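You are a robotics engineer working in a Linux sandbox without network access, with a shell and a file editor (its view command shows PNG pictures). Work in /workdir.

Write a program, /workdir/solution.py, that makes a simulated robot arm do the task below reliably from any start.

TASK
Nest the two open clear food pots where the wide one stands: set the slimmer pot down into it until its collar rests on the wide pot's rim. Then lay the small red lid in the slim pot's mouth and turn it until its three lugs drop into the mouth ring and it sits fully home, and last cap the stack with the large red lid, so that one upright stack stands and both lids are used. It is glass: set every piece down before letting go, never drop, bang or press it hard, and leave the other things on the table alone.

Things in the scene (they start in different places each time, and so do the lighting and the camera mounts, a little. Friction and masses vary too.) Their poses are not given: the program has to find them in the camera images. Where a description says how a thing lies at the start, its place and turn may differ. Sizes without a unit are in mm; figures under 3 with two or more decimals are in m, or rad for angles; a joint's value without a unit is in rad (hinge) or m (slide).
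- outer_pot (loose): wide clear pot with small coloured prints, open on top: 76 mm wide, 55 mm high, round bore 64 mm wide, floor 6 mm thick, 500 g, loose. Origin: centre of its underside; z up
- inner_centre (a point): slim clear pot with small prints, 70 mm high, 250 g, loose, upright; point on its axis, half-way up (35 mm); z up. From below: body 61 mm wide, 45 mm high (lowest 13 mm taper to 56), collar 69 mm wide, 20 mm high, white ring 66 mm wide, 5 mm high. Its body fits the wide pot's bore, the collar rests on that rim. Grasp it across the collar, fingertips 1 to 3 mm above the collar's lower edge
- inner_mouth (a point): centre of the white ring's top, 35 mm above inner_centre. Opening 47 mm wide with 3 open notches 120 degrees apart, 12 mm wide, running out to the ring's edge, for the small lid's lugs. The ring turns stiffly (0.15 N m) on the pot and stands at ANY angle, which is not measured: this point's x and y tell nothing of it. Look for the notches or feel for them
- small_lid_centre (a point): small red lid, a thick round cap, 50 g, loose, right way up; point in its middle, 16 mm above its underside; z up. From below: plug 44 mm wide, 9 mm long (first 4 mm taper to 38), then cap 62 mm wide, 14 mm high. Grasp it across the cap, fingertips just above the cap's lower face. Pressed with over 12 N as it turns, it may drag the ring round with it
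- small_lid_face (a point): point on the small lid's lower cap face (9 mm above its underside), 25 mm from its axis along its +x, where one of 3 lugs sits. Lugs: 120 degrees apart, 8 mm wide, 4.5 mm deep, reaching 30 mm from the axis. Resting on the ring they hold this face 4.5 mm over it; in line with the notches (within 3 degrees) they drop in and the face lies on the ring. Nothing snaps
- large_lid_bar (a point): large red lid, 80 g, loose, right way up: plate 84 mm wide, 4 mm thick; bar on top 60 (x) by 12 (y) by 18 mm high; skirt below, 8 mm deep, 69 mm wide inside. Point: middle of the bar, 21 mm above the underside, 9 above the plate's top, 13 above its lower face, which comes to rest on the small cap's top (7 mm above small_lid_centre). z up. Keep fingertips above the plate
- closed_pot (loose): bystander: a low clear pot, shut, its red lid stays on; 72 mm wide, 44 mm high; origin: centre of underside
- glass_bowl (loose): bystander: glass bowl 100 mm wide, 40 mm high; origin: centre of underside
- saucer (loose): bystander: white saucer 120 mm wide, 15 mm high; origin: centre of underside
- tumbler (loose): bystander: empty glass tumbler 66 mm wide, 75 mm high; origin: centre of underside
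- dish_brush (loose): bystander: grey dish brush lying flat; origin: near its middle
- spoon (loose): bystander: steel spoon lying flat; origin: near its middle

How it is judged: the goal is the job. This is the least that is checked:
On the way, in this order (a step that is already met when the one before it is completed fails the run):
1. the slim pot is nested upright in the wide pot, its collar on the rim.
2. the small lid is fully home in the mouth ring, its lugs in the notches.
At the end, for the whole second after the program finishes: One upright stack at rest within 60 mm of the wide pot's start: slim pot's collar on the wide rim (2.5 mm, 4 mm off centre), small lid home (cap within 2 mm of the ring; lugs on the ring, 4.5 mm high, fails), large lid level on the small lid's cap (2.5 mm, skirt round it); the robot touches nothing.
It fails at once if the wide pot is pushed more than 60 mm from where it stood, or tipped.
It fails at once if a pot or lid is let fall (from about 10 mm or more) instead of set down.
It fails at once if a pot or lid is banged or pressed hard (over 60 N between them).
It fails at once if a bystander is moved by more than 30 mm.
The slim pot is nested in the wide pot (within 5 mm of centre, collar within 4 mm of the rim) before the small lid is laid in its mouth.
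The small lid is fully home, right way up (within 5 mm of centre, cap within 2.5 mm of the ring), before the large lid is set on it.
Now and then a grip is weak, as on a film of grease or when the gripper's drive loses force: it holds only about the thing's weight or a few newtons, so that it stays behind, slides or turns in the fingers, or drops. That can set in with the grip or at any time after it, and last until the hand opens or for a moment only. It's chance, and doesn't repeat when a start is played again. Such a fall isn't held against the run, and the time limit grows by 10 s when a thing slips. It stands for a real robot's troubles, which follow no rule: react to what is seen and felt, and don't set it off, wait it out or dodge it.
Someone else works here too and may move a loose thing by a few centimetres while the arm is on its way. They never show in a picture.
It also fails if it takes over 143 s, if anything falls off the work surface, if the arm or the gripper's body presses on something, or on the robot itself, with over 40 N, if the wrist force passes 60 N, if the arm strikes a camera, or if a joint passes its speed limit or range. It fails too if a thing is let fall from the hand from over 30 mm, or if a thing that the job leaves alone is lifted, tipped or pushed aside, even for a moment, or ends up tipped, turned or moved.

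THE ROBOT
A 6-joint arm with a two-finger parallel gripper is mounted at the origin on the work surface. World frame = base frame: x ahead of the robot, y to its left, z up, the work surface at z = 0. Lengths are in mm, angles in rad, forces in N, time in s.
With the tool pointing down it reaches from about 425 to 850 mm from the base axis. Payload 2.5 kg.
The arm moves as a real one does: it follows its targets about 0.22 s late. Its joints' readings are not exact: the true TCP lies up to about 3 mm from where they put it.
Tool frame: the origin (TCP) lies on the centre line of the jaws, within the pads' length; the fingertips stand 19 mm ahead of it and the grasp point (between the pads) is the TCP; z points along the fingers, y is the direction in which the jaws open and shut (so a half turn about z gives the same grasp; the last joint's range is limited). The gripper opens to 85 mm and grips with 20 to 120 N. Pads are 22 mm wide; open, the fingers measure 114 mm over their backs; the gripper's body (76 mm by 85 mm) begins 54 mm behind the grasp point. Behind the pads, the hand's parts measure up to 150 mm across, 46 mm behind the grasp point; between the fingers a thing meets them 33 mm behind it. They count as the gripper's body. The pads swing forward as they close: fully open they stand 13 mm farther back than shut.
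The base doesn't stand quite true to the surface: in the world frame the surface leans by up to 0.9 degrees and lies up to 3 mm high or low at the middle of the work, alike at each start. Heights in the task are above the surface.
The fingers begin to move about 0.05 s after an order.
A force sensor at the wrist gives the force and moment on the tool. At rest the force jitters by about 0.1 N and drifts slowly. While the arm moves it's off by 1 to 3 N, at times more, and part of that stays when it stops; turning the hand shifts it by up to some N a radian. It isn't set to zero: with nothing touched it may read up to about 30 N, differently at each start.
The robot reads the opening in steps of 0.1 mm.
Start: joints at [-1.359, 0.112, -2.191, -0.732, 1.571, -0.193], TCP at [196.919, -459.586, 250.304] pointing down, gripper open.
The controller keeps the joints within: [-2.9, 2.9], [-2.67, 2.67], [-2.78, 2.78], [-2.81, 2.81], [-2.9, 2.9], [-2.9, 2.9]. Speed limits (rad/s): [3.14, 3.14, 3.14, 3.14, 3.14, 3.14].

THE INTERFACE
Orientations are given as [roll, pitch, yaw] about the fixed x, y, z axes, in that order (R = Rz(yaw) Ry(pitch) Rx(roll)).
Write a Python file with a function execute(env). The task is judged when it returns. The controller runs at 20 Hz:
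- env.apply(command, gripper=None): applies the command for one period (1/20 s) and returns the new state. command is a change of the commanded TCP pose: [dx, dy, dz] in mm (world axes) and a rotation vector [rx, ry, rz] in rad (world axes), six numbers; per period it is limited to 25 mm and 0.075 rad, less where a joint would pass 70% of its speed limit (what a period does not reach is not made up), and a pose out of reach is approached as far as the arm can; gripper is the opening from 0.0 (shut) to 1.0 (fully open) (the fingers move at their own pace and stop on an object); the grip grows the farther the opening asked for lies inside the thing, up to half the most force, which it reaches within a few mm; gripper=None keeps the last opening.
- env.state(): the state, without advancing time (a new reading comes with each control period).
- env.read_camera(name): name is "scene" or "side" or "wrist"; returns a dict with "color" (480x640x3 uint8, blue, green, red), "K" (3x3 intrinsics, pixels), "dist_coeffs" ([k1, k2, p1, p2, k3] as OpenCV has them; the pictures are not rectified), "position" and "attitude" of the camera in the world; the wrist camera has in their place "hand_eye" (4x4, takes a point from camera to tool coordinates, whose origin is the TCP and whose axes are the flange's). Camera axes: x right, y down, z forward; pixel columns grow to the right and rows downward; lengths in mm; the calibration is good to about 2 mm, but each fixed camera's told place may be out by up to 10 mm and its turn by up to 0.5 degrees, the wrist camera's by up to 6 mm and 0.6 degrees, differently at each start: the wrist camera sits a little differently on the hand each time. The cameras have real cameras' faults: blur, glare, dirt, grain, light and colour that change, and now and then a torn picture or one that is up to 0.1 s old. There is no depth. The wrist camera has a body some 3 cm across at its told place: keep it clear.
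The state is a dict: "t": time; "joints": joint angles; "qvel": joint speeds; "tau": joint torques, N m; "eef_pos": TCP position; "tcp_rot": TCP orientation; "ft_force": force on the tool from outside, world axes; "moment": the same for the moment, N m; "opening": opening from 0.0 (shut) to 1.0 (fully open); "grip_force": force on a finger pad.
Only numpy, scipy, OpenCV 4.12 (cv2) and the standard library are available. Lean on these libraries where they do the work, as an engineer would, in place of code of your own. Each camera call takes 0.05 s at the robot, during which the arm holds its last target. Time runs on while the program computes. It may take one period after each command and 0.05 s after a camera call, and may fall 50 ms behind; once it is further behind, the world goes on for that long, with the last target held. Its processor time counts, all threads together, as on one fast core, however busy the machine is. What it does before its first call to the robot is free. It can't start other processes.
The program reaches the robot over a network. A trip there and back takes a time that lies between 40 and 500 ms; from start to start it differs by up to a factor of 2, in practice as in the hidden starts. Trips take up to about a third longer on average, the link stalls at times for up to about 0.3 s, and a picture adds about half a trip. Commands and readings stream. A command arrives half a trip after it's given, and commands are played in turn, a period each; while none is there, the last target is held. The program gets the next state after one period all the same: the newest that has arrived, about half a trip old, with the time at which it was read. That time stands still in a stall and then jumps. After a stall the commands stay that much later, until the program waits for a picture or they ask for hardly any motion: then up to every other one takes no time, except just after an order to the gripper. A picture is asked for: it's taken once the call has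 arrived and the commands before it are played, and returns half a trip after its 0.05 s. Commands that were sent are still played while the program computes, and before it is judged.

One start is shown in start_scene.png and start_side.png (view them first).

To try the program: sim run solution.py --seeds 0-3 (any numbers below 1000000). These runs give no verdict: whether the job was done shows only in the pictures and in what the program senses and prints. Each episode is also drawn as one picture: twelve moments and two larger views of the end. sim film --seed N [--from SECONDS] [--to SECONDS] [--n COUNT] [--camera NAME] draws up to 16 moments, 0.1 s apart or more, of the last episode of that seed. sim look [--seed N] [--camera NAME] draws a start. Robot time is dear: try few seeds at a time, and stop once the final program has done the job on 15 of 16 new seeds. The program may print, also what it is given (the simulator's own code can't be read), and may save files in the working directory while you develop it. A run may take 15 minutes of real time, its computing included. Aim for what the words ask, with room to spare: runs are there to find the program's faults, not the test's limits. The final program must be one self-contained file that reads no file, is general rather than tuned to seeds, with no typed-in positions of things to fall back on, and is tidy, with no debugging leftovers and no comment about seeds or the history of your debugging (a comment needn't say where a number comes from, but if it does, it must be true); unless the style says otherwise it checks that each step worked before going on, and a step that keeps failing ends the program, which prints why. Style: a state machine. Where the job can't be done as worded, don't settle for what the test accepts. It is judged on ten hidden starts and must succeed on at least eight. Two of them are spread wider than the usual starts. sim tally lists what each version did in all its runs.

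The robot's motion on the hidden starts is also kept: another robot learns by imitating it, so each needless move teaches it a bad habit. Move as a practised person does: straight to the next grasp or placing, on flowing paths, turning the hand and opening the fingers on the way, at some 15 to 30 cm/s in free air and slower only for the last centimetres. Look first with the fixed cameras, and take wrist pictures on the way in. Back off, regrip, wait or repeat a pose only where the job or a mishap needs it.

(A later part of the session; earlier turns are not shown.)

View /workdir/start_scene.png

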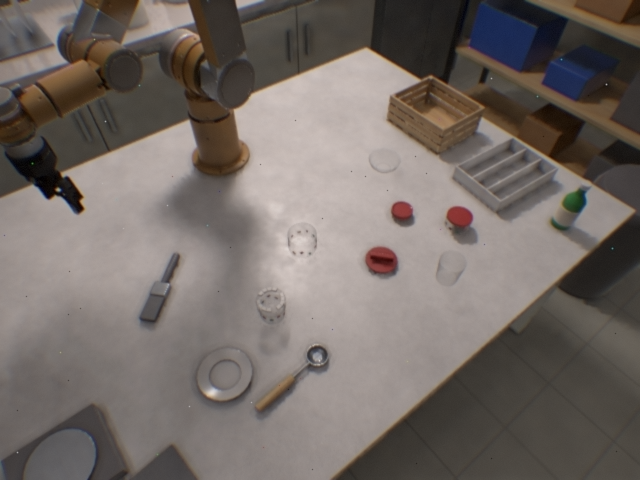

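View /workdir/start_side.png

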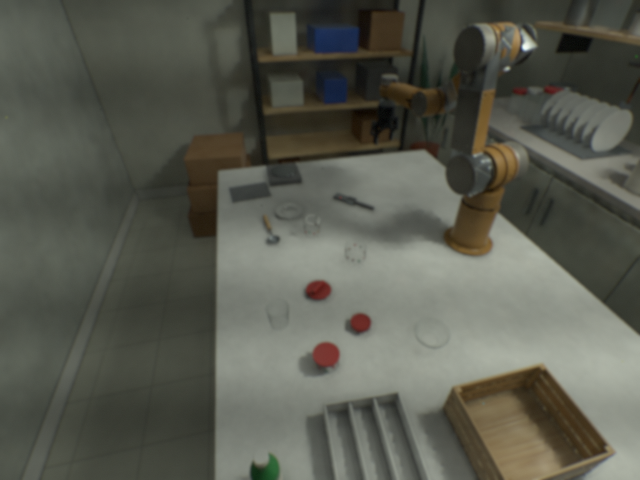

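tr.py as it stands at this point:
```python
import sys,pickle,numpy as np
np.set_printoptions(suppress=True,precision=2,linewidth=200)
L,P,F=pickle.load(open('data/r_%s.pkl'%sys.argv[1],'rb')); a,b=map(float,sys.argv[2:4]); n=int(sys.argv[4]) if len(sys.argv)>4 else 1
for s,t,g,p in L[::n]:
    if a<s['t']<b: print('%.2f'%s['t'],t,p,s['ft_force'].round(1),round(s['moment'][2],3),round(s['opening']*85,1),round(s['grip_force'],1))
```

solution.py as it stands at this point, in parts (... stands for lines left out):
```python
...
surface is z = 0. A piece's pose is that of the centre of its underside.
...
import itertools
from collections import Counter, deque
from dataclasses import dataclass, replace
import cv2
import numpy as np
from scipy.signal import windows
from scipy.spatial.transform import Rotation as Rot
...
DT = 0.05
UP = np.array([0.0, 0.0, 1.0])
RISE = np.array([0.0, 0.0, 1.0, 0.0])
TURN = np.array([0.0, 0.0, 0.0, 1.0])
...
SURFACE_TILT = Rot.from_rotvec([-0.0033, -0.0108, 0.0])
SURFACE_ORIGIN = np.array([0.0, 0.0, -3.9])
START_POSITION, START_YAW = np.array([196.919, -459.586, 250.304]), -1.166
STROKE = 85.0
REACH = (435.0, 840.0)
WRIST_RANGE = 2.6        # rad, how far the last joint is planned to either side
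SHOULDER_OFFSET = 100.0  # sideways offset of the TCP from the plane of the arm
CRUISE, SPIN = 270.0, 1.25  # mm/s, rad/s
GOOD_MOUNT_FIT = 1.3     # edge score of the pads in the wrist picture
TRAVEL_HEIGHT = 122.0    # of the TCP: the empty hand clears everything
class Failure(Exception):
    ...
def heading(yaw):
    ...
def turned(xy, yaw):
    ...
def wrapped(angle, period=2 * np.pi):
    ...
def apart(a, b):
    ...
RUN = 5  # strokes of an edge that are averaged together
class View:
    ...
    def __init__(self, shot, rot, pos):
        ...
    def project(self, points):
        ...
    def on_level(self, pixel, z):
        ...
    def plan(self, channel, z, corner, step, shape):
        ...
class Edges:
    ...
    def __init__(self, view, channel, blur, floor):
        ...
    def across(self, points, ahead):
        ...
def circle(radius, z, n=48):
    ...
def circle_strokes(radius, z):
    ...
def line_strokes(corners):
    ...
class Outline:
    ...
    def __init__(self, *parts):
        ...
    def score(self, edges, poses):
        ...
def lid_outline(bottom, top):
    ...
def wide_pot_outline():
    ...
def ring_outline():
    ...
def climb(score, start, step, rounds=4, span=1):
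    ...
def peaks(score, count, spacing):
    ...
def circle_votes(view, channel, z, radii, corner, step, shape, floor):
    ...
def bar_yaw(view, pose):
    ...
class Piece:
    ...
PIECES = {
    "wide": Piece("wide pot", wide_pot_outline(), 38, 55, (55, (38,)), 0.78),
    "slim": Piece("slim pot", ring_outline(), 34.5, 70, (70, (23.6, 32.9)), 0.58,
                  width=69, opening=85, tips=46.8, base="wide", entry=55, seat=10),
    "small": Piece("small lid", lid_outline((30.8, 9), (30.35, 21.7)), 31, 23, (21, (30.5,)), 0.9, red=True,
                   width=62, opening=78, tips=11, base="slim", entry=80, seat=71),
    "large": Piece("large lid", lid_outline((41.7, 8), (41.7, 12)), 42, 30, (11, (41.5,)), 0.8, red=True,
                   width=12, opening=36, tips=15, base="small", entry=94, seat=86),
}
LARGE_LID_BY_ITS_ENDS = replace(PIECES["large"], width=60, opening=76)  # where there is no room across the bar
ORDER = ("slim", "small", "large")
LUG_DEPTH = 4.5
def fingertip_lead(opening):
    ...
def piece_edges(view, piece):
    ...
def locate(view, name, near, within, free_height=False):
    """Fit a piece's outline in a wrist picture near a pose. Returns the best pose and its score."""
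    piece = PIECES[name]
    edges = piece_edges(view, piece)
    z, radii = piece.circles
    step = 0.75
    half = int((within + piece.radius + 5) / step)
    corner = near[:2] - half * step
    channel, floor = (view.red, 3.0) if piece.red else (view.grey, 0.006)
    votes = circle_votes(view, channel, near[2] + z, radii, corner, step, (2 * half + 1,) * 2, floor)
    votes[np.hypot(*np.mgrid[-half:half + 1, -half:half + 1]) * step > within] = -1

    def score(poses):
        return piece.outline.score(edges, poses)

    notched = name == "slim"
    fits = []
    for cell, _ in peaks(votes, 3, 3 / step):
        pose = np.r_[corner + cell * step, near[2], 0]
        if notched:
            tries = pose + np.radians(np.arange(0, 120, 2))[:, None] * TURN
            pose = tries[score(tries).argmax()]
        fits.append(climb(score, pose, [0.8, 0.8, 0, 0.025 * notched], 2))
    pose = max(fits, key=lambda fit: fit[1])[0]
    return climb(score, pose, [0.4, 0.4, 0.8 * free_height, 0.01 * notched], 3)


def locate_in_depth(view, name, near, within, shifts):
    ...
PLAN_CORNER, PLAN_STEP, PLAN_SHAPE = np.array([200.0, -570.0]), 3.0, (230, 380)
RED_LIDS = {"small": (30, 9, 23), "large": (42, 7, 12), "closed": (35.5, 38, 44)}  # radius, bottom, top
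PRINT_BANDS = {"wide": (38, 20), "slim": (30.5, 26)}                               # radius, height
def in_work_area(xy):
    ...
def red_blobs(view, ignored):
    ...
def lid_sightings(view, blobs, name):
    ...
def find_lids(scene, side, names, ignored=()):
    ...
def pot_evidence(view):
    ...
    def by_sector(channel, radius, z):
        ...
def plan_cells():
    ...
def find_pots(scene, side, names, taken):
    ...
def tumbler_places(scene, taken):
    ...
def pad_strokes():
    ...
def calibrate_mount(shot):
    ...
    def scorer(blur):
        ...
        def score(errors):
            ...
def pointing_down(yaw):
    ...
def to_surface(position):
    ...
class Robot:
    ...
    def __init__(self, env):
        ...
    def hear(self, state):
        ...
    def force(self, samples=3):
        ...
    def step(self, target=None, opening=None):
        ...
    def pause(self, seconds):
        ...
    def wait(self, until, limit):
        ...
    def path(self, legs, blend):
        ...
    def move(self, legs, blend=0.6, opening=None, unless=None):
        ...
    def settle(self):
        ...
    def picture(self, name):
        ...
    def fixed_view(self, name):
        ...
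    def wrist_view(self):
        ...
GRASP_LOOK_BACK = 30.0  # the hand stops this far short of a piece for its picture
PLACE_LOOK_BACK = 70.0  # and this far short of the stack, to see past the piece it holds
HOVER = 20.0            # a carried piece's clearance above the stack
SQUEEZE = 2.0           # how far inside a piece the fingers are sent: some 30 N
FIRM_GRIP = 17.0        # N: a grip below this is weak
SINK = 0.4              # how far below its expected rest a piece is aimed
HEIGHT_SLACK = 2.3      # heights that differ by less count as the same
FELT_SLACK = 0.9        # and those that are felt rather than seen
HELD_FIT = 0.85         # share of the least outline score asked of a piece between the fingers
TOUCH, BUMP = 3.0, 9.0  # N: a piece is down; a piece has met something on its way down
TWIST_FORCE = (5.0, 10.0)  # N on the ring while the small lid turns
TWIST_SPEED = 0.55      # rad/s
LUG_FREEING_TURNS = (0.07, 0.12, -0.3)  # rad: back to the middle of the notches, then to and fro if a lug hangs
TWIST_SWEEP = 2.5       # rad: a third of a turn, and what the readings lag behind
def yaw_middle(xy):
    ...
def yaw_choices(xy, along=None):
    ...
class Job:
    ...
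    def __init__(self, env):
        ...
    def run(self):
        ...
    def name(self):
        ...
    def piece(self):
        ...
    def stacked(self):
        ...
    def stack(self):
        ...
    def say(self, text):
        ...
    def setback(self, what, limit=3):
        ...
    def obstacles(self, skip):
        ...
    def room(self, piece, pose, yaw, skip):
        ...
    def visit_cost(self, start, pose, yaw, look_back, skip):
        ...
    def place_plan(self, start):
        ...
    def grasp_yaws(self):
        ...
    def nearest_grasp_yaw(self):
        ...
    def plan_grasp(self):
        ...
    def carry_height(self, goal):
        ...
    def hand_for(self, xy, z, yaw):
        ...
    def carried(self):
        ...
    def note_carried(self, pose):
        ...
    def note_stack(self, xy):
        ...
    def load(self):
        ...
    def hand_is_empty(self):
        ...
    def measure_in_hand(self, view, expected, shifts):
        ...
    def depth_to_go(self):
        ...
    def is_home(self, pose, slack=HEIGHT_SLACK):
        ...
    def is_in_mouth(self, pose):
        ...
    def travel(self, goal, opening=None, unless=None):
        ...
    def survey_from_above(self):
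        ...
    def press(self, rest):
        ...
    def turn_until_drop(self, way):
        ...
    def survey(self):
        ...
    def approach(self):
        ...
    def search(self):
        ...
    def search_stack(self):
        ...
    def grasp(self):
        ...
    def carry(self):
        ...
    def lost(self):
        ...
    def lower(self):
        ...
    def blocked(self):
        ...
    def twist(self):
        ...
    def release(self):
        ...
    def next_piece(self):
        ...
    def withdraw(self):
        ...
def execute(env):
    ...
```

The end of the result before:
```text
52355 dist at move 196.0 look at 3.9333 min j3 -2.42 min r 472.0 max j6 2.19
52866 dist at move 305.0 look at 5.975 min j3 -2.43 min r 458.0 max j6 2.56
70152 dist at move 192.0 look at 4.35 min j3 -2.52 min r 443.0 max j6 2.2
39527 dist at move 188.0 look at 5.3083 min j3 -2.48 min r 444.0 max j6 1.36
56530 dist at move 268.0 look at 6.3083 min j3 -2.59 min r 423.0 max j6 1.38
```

```bash
cd /workdir; sed -i 's/pose = np.r_\[corner + cell \* step, near\[2\], 0\]/pose = np.r_[corner + cell * step, near[2:]]/' solution.py
cat > inj.txt <<'E'

_done=set(); _t=[0]
_apply=_Env.apply
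def _ap(s,c,g=None):
    j=_J[0]; r=j.robot
    if _t[0]>0:
        _t[0]-=1
        if _t[0]==0: g=r.order/85
    elif j.todo and j.held is not None and r.order<j.piece.width:
        z=r.target[2]+j.held[2]; d=apart(r.target,j.poses[j.name])
        for n,(name,cond) in enumerate(FAULTS):
            if n not in _done and name==j.name and cond(z,d,apart(r.target,j.stack)):
                _done.add(n); _t[0]=8; g=(j.piece.width+1.0)/85; print('INJECT',name,z,d); break
    return _apply(s,c,g)
_Env.apply=_ap
E
(cat solution.py tail.txt inj.txt; cat <<'E'
FAULTS=[('slim',lambda z,d,s:z>0.5),('large',lambda z,d,s:z>0.5)]
_tud=Job.turn_until_drop
def _x(s,way):
    if 'tw' in _done: return _tud(s,way)
    _done.add('tw'); s.robot.pause(.5); return False
Job.turn_until_drop=_x
_room=Job.room
Job.room=lambda s,p,*a: 0 if p is PIECES['large'] else _room(s,p,*a)
E
) > devA.py
(cat solution.py tail.txt inj.txt; echo "FAULTS=[('small',lambda z,d,s:d>50),('large',lambda z,d,s:d>60)]") > devB.py
(cat solution.py tail.txt inj.txt; echo "FAULTS=[('slim',lambda z,d,s:d>50)]") > devC.py
(cat solution.py tail.txt inj.txt; echo "FAULTS=[('slim',lambda z,d,s:s<3 and z<30),('small',lambda z,d,s:s<3 and z<80),('large',lambda z,d,s:s<3 and z<90)]") > devD.py
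sim run devA.py --seeds 0; sim run devB.py --seeds 15; sim run devC.py --seeds 2; sim run devD.py --seeds 8
```

```text
seed 0: ran (56.34 s, 0.68 s of it while the program computed)
  peaks (forces smoothed over 0.04 s; joint_speed as a share of its limit): {'wrist_N': 15.38, 'joint_speed': 0.47}
  printed:
            grasp look slim [ 455. -138.    0.    0.] [13.6  -5.45  0.  ] 1.27
    INJECT slim 1.23821603355578 0.0
      8.7 s  the slim pot slipped out of the fingers
            grasp look slim [ 468.64 -137.61    0.      0.63] [-0.45 -5.85  0.  ] 1.14
            in hand slim [455.3   17.89  75.13   0.66] [0.1 1.1 0.2] 1.01
            place look wide [467.  87.   0.   0.] [  9.55 -10.35   0.  ] 1.36
     19.5 s      contact -0.03 load 3.0 held [  1.07   0.07 -59.06  -0.73] grip 31
            in hand slim [476.82  76.68  10.     0.  ] [ 0.2  -0.25 -0.2 ] 1.04
     20.5 s  the slim pot is home
            grasp look small [559.18 139.8    0.     0.  ] [11.9  -7.75  0.  ] 1.87
            in hand small [490.97   7.8  100.22   0.66] [-0.3   0.95  0.4 ] 1.52
            place look slim [477.02  76.43  10.     0.67] [-0.65 -1.05  0.  ] 1.27
     31.5 s      contact 0.02 load 3.2 held [  0.37   0.17 -25.53  -1.11] grip 28
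            in hand small [476.9   75.36  71.     0.  ] [0.05 0.3  5.  ] 1.65
     32.9 s  the small lid is not home
     40.5 s      twist 0.07 depth -0.00 load 3.2
            in hand small [477.62  75.7   71.     0.  ] [-0.25  0.    0.  ] 1.45
     41.5 s  the small lid is home
            grasp look large [571.15 -92.1    0.     2.96] [ 9.8  -5.05  0.  ] 1.93
    INJECT large 4.149838122469678 0.0
            in hand large [491.16   7.04 114.     3.34] [-0.25  1.05  0.  ] 1.44
            place look small [477.37  75.7   71.     0.  ] [-0.65 -0.25  0.  ] 1.87
     52.7 s      contact 0.05 load 3.0 held [  1.11   0.04 -29.37   1.57] grip 39
            in hand large [476.98  75.41  86.     0.  ] [ 0.2  -0.05 -0.2 ] 1.66
     53.8 s  the large lid is home
     54.5 s  the stack is complete
    key 34164 mount fit 2.13
seed 0 drawn, picture: /workdir/pics/film_36_0.png
1 run
seed 15: ran (66.13 s, 0.61 s of it while the program computed)
  peaks (forces smoothed over 0.04 s; joint_speed as a share of its limit): {'wrist_N': 9.75, 'joint_speed': 0.47}
  printed:
            grasp look slim [ 599. -258.    0.    0.] [-1.25 -4.45  0.  ] 1.14
            in hand slim [474.29  66.29  75.37   2.85] [0.2  0.95 0.4 ] 0.99
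            place look wide [488. 135.   0.   0.] [-0.05  0.15  0.  ] 1.49
     12.8 s      contact -0.13 load 3.3 held [  0.32   0.03 -59.22   1.48] grip 37
            in hand slim [488.41 135.25  10.     0.  ] [ 0.2 -0.1  0. ] 1.07
     13.6 s  the slim pot is home
            grasp look small [604.78 186.42   0.     0.  ] [-1.2 -0.6  0. ] 1.71
    INJECT small 99.85150353365071 51.77979879938881
     20.4 s  the small lid slipped out of the fingers
            grasp look small [510.94  68.86   0.     0.71] [32.2 38.2  0. ] 0.02
     21.8 s  the wrist camera does not show the small lid
            grasp look small [510.94  68.86   0.     0.71] [87.2  25.45  0.  ] 0.02
     23.5 s  the wrist camera does not show the small lid
            grasp look small [588.38 161.6    0.     0.71] [ 0.35 -1.35  0.  ] 1.66
            in hand small [551.05 103.6   99.95  -0.03] [-1.9   0.85  1.4 ] 1.32
            place look slim [488.61 135.15  10.     0.76] [-0.15 -1.8   0.  ] 1.11
     34.6 s      contact 0.04 load 3.3 held [  1.58   0.23 -25.19  -2.7 ] grip 28
     37.8 s      twist 0.07 depth 0.03 load 3.3
            in hand small [489.4  134.17  71.     0.  ] [0.05 0.9  1.4 ] 1.35
     38.6 s  the small lid is home
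            grasp look large [642.76 -61.78   0.     2.71] [-0.4  -0.95  0.  ] 1.75
    INJECT large 113.95012993564148 61.53560397825639
     46.4 s  the large lid slipped out of the fingers
            grasp look large [505.16  39.41   0.     3.48] [-32.35  35.75   0.  ] 0.01
     48.7 s  the wrist camera does not show the large lid
            grasp look large [505.16  39.41   0.     3.48] [40.25 47.9   0.  ] 0.02
     50.3 s  the wrist camera does not show the large lid
            grasp look large [605.69 -30.62   0.     3.48] [-1.1 -1.5  0. ] 1.79
            in hand large [443.49  82.28 114.1    3.99] [ 0.15  0.15 -0.8 ] 1.15
            place look small [489.45 135.07  71.     0.  ] [-0.25 -0.75  0.  ] 1.75
     63.0 s      contact 0.02 load 3.8 held [  0.22  -0.17 -34.46   3.14] grip 41
            in hand large [489.69 134.36  86.     0.  ] [-0.3 -0.1 -0.6] 1.18
     63.8 s  the large lid is home
     64.5 s  the stack is complete
    key 35092 mount fit 2.01
seed 15 drawn, picture: /workdir/pics/film_37_15.png
1 run
seed 2: ran (30.86 s, 1.31 s of it while the program computed)
  peaks (forces smoothed over 0.04 s; joint_speed as a share of its limit): {'wrist_N': 7.48, 'joint_speed': 0.26}; upsets: ['inner_pot was moved 19 mm at 2.8 s']
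  printed:
            grasp look slim [ 524. -219.    0.    0.] [ 21.25 -16.65   0.  ] 1.18
    INJECT slim 74.93343181297715 59.53876036175837
      7.8 s  the slim pot slipped out of the fingers
            grasp look slim [499.56 -83.71   0.     0.81] [32.85 40.8   0.  ] 0.32
      9.6 s  the wrist camera does not show the slim pot
            grasp look slim [499.56 -83.71   0.     0.81] [84.85 11.25  0.  ] 0.26
     11.3 s  the wrist camera does not show the slim pot
            grasp look slim [ 515.   -273.      0.      0.81] [  7.8 -12.    0. ] 0.4
     16.2 s  the wrist camera does not show the slim pot
            grasp look slim [ 515.   -273.      0.      0.81] [  7.35 -12.85   0.  ] 0.41
     18.0 s  the wrist camera does not show the slim pot
            grasp look slim [ 515.   -273.      0.      0.81] [ 8.25 -7.15  0.  ] 0.4
     22.8 s  the wrist camera does not show the slim pot
            grasp look slim [ 515.   -273.      0.      0.81] [ 0.4 -1.8  0. ] 0.42
     24.5 s  the wrist camera does not show the slim pot
            grasp look slim [ 518.   -279.      0.      0.81] [-2.85  4.4   0.  ] 0.37
     29.3 s  stopped: the wrist camera does not show the slim pot, 7 times
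    key 52355 mount fit 1.95
seed 2 drawn, picture: /workdir/pics/film_38_2.png
1 run
seed 8: ran (45.89 s, 0.71 s of it while the program computed)
  peaks (forces smoothed over 0.04 s; joint_speed as a share of its limit): {'wrist_N': 41.75, 'joint_speed': 0.56}; upsets: ['inner_pot was moved 16 mm at 3.4 s']
  printed:
            grasp look slim [530. -90.   0.   0.] [-4.7  17.65  0.  ] 1.13
            in hand slim [443.1  -42.83  74.99   1.96] [-0.1   0.65 -0.2 ] 1.11
            place look wide [464.  24.   0.   0.] [-16.65   9.3    0.  ] 1.56
    INJECT slim 26.978623866921183 130.68742970690795
            in hand slim [448.4   33.22  14.58   1.96] [ 0.05  0.05 -4.4 ] 1.14
            in hand slim [447.3   33.47  10.     0.  ] [-0.2  0.2  0. ] 1.24
     13.1 s  the slim pot is home
            grasp look small [635.11 -55.92   0.     0.  ] [-13.05   4.85   0.  ] 1.59
            in hand small [472.09 -32.   100.27   0.61] [-0.75  1.4   0.6 ] 1.34
            place look slim [447.1   33.67  10.     1.97] [-1.5 -1.4  0. ] 1.23
    INJECT small 79.49027552925332 194.17023331573816
     22.5 s      contact 0.99 load 9.2 held [  1.12   0.26 -25.23  -1.31] grip 24
            in hand small [448.54  30.95  71.     0.  ] [-0.05 -1.    0.  ] 1.44
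     28.7 s  the small lid is home
            grasp look large [551.55 182.7    0.     0.16] [-14.9   10.25   0.  ] 1.7
     34.1 s  the large lid slipped out of the fingers
            grasp look large [536.94 192.92   0.     0.22] [-0.5  -0.45  0.  ] 1.75
            in hand large [436.99 -38.92 114.55   1.4 ] [-0.2  -0.15 -0.6 ] 1.14
            place look small [448.49  29.95  71.     0.  ] [-1.15 -0.2   0.  ] 1.63
    INJECT large 89.78554089417426 185.1696539172458
     42.8 s      contact 1.58 load 11.6 held [ -0.33   0.09 -34.49  -0.  ] grip 40
            in hand large [448.75  29.58  86.     0.  ] [-0.2 -0.7 -0.8] 1.12
     43.5 s  the large lid is home
     44.3 s  the stack is complete
    key 70152 mount fit 2.04
seed 8 drawn, picture: /workdir/pics/film_39_8.png
1 run
```

```bash
cd /workdir; python3 tr.py 70152 10.3 12.6 2;echo; python3 tr.py 70152 22 28.7 4; echo; python3 tr.py 70152 32.3 34.6 2
```

View /workdir/pics/film_38_2.png

```text
10.34 [447.39  32.57  82.3    1.26] [447.43  31.26 118.2    1.26] [1.  1.3 6.8] -0.007 67.6 35.4
10.44 [447.39  32.57  76.37   1.26] [447.84  31.77 114.69   1.26] [0.5 1.4 7. ] -0.021 67.6 35.4
10.55 [447.39  32.57  72.95   1.26] [448.26  32.04 108.51   1.26] [0.5 1.5 6.6] -0.004 67.6 35.4
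10.64 [447.39  32.57  71.21   1.26] [448.23  32.15 102.24   1.26] [0.4 1.1 9.6] -0.021 69.6 0.0
10.74 [447.39  32.57  69.92   1.26] [448.52  32.15  96.07   1.26] [0.8 0.8 9.3] -0.01 70.0 0.0
10.85 [447.39  32.57  69.04   1.26] [448.01  32.23  87.79   1.26] [0.1 1.4 8.8] -0.018 70.0 0.0
10.95 [447.39  32.57  68.67   1.26] [447.91  32.25  81.18   1.26] [0.2 1.5 8.9] -0.004 70.0 0.0
11.02 [447.39  32.57  68.62   1.26] [447.66  32.31  76.32   1.26] [2.  1.9 8.7] -0.015 69.5 1.0
11.02 [447.39  32.57  68.62   1.26] [447.66  32.29  75.74   1.26] [2.  1.9 8.7] -0.015 69.5 1.0
11.24 [447.39  32.57  68.62   1.26] [447.66  32.29  75.74   1.26] [-12.    3.2  39.4] -0.062 67.5 30.0
11.32 [447.39  32.57  71.28   1.26] [450.27  32.36  73.94   1.27] [-13.4   3.4  43.7] -0.043 67.5 31.4
11.46 [447.39  32.57  73.94   1.26] [450.37  32.39  73.59   1.27] [-15.5   3.7  45.5] -0.075 67.5 32.3
11.51 [447.39  32.57  73.94   1.26] [450.49  32.43  73.28   1.27] [-17.   4.  48.] -0.069 67.5 32.6
11.65 [447.39  32.57  73.94   1.26] [450.57  32.44  73.08   1.27] [-14.    3.8  44.8] -0.071 67.5 32.7
12.41 [447.39  32.57  73.94   1.26] [447.51  32.65  73.73   1.26] [2.5 1.  7.1] 0.006 67.5 30.4
12.48 [447.39  32.57  73.94   1.26] [447.4   32.67  73.75   1.27] [2.6 1.1 7. ] -0.002 67.5 30.4

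22.12 [446.23  31.32 100.33   1.93] [446.66  30.71 106.53   1.93] [-0.1  1.2  8.8] -0.012 62.9 0.0
22.31 [446.23  31.32 100.33   1.93] [446.39  31.12 102.79   1.93] [0.6 1.5 8.9] 0.006 62.9 0.0
22.48 [446.23  31.32 100.33   1.93] [446.82  31.02 101.83   1.93] [-3.6  1.6 18.8] 0.077 60.4 23.8
22.73 [446.23  31.32 100.34   1.89] [447.05  30.98 101.62   1.93] [-5.2  1.7 22. ] 0.026 60.4 24.0
22.92 [446.23  31.32 100.38   1.78] [447.05  30.98 101.61   1.93] [-5.5  1.6 22.3] 0.024 60.4 24.0
23.14 [446.23  31.32 100.42   1.67] [447.14  30.97 101.64   1.93] [-1.6  1.3 19.3] 0.078 60.4 23.8
23.32 [446.23  31.32 100.43   1.56] [447.5   30.82 101.81   1.88] [ 0.1 -0.2 17.2] 0.1 60.4 23.8
23.52 [446.23  31.32 100.43   1.45] [447.48  30.75 101.8    1.78] [ 0.5 -0.3 17. ] 0.115 60.4 23.8
23.73 [446.23  31.32 100.43   1.34] [447.47  30.76 101.8    1.7 ] [ 0.7  0.6 17.5] 0.084 60.4 23.8
23.91 [446.23  31.32 100.43   1.23] [447.46  30.8  101.78   1.57] [ 0.5 -0.4 17.5] 0.094 60.4 23.8
24.13 [446.23  31.32 100.43   1.12] [447.45  30.92 101.77   1.45] [-0.2  0.1 17.7] 0.096 60.4 23.8
24.32 [446.23  31.32 100.43   1.01] [447.45  31.03 101.76   1.34] [ 0.3  0.9 17.9] 0.089 60.4 23.8
24.52 [446.23  31.32 100.43   0.9 ] [447.43  30.97 101.74   1.24] [ 0.1  0.3 17.7] 0.085 60.4 23.8
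24.73 [446.23  31.32 100.43   0.79] [447.43  31.18 101.73   1.12] [ 0.   1.8 16.8] 0.119 60.4 23.7
24.90 [446.23  31.32 100.43   0.68] [447.43  31.5  101.71   1.01] [ 0.   2.5 18.1] 0.126 60.4 23.7
25.14 [446.23  31.32 100.43   0.57] [447.43  31.55 101.71   0.9 ] [ 0.1  2.5 16.4] 0.096 60.4 23.7
25.33 [446.23  31.32 100.43   0.46] [447.44  31.42 101.71   0.8 ] [ 0.7  2.9 16.6] 0.142 60.4 23.7
25.53 [446.23  31.32 100.43   0.35] [447.44  31.34 101.72   0.69] [-0.1  1.7 16.3] 0.12 60.4 23.7
25.73 [446.23  31.32 100.43   0.24] [447.43  31.31 101.72   0.58] [-0.4  0.9 16.8] 0.119 60.4 23.7
25.93 [446.23  31.32 100.43   0.13] [447.42  31.34 101.71   0.46] [-0.6  0.9 17. ] 0.123 60.4 23.7
26.06 [446.23  31.32 100.43   0.02] [447.43  31.35 101.71   0.37] [ 0.2  1.1 17.1] 0.113 60.4 23.7
26.29 [446.23  31.32 100.43  -0.09] [447.43  31.36 101.72   0.25] [-0.2  0.8 16.5] 0.109 60.4 23.7
26.52 [446.23  31.32 100.43  -0.2 ] [447.44  31.37 101.72   0.15] [ 0.2  1.5 16.5] 0.123 60.4 23.7
26.73 [446.23  31.32 100.43  -0.31] [447.44  31.37 101.71   0.08] [-0.1  1.5 16.7] 0.109 60.4 23.7
26.93 [446.23  31.32 100.43  -0.42] [447.44  31.38 101.71  -0.03] [-0.7  1.2 16.2] 0.113 60.4 23.7
27.14 [446.23  31.32 100.43  -0.53] [447.45  31.38 101.72  -0.14] [ 0.6  1.1 15.9] 0.095 60.4 23.6
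27.32 [446.23  31.32 100.43  -0.61] [447.46  31.38 101.73  -0.25] [ 0.5  1.9 15.9] 0.112 60.4 23.6
27.50 [446.23  31.32 100.43  -0.61] [447.46  31.38 101.73  -0.34] [-0.1  1.6 16.2] 0.116 60.4 23.6
27.73 [446.23  31.32 100.43  -0.61] [447.47  31.38 101.74  -0.47] [-0.4  1.2 15.7] 0.115 60.4 23.6
27.92 [446.23  31.32 100.43  -0.61] [447.48  31.38 101.74  -0.56] [-0.4  0.9 16.1] 0.122 60.4 23.6
28.12 [446.23  31.32 100.43  -0.61] [447.48  31.38 101.74  -0.6 ] [-0.3  1.3 15.7] 0.135 60.4 23.6

32.34 [536.65 192.95  34.     0.22] [535.25 191.96  54.89   0.22] [1.5 1.  8.9] -0.019 36.0 0.0
32.47 [536.65 192.95  34.     0.22] [536.2  192.62  47.62   0.22] [0.1 0.8 8.8] -0.014 36.0 0.0
32.55 [536.65 192.95  34.     0.22] [536.52 192.76  42.81   0.22] [0.5 0.7 8.6] -0.012 36.0 0.0
32.67 [536.65 192.95  34.     0.22] [536.56 192.81  39.21   0.22] [0.1 1.3 9.1] -0.014 36.0 0.0
32.77 [536.65 192.95  34.     0.22] [536.61 192.87  35.98   0.22] [0.8 0.1 9.1] -0.015 36.0 0.0
32.87 [536.65 192.95  34.     0.22] [536.73 192.91  35.05   0.22] [0.7 0.4 8.8] -0.003 36.0 0.0
32.97 [536.65 192.95  34.     0.22] [536.81 192.95  34.64   0.22] [0.4 0.3 9. ] -0.018 31.3 0.0
33.07 [536.65 192.95  34.     0.22] [536.81 192.96  34.42   0.22] [0.2 0.7 9. ] -0.02 16.6 0.0
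33.15 [536.65 192.95  34.11   0.22] [536.9  192.99  34.45   0.22] [ 0.6  1.1 11. ] -0.023 10.9 40.2
33.26 [536.65 192.95  36.     0.22] [536.93 193.    34.44   0.22] [ 0.2  0.6 10.2] -0.028 10.9 40.1
33.37 [536.65 192.95  42.78   0.22] [536.95 193.    34.42   0.22] [ 0.9  0.8 10.4] -0.004 11.7 11.5
33.46 [536.65 192.95  56.     0.22] [536.75 192.96  34.1    0.22] [0.5 0.7 9.3] -0.014 11.8 3.1
33.56 [536.65 192.95  74.11   0.22] [536.67 192.94  33.97   0.22] [0.5 0.8 9.2] -0.001 11.8 2.8
33.65 [536.65 192.95  94.     0.22] [536.67 192.94  33.96   0.22] [0.5 0.8 9.1] -0.017 11.8 2.8
33.76 [536.47 192.79 113.59   0.22] [536.61 192.88  34.13   0.22] [0.5 0.5 8.7] -0.01 11.8 2.4
33.83 [535.18 191.62 130.55   0.2 ] [536.48 192.87  36.18   0.22] [0.8 1.1 7.8] -0.022 11.8 2.1
33.96 [531.55 188.33 141.98   0.14] [536.33 192.83  45.94   0.22] [0.7 0.8 8.3] -0.02 10.4 0.0
34.07 [529.18 186.17 147.38   0.11] [536.87 192.85  60.97   0.22] [0.3 0.4 8.4] -0.012 10.0 0.0
34.16 [528.76 185.88 148.     0.11] [537.19 192.98  76.76   0.22] [ 0.3 -0.1  9.8] -0.023 10.0 0.0
34.23 [527.2  185.91 146.08   0.11] [537.43 193.    95.58   0.22] [0.1 1.1 9. ] -0.023 10.0 0.0
34.38 [522.52 186.02 140.31   0.14] [537.22 192.86 109.6    0.21] [0.6 0.6 8.4] -0.012 10.0 0.0
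34.47 [515.87 186.18 132.11   0.18] [534.93 191.74 129.63   0.18] [ 1.5  0.3 10.1] -0.011 10.0 0.0
34.55 [510.37 186.3  125.33   0.21] [532.13 189.45 140.86   0.15] [0.4 0.8 9.7] -0.023 17.1 0.0
```

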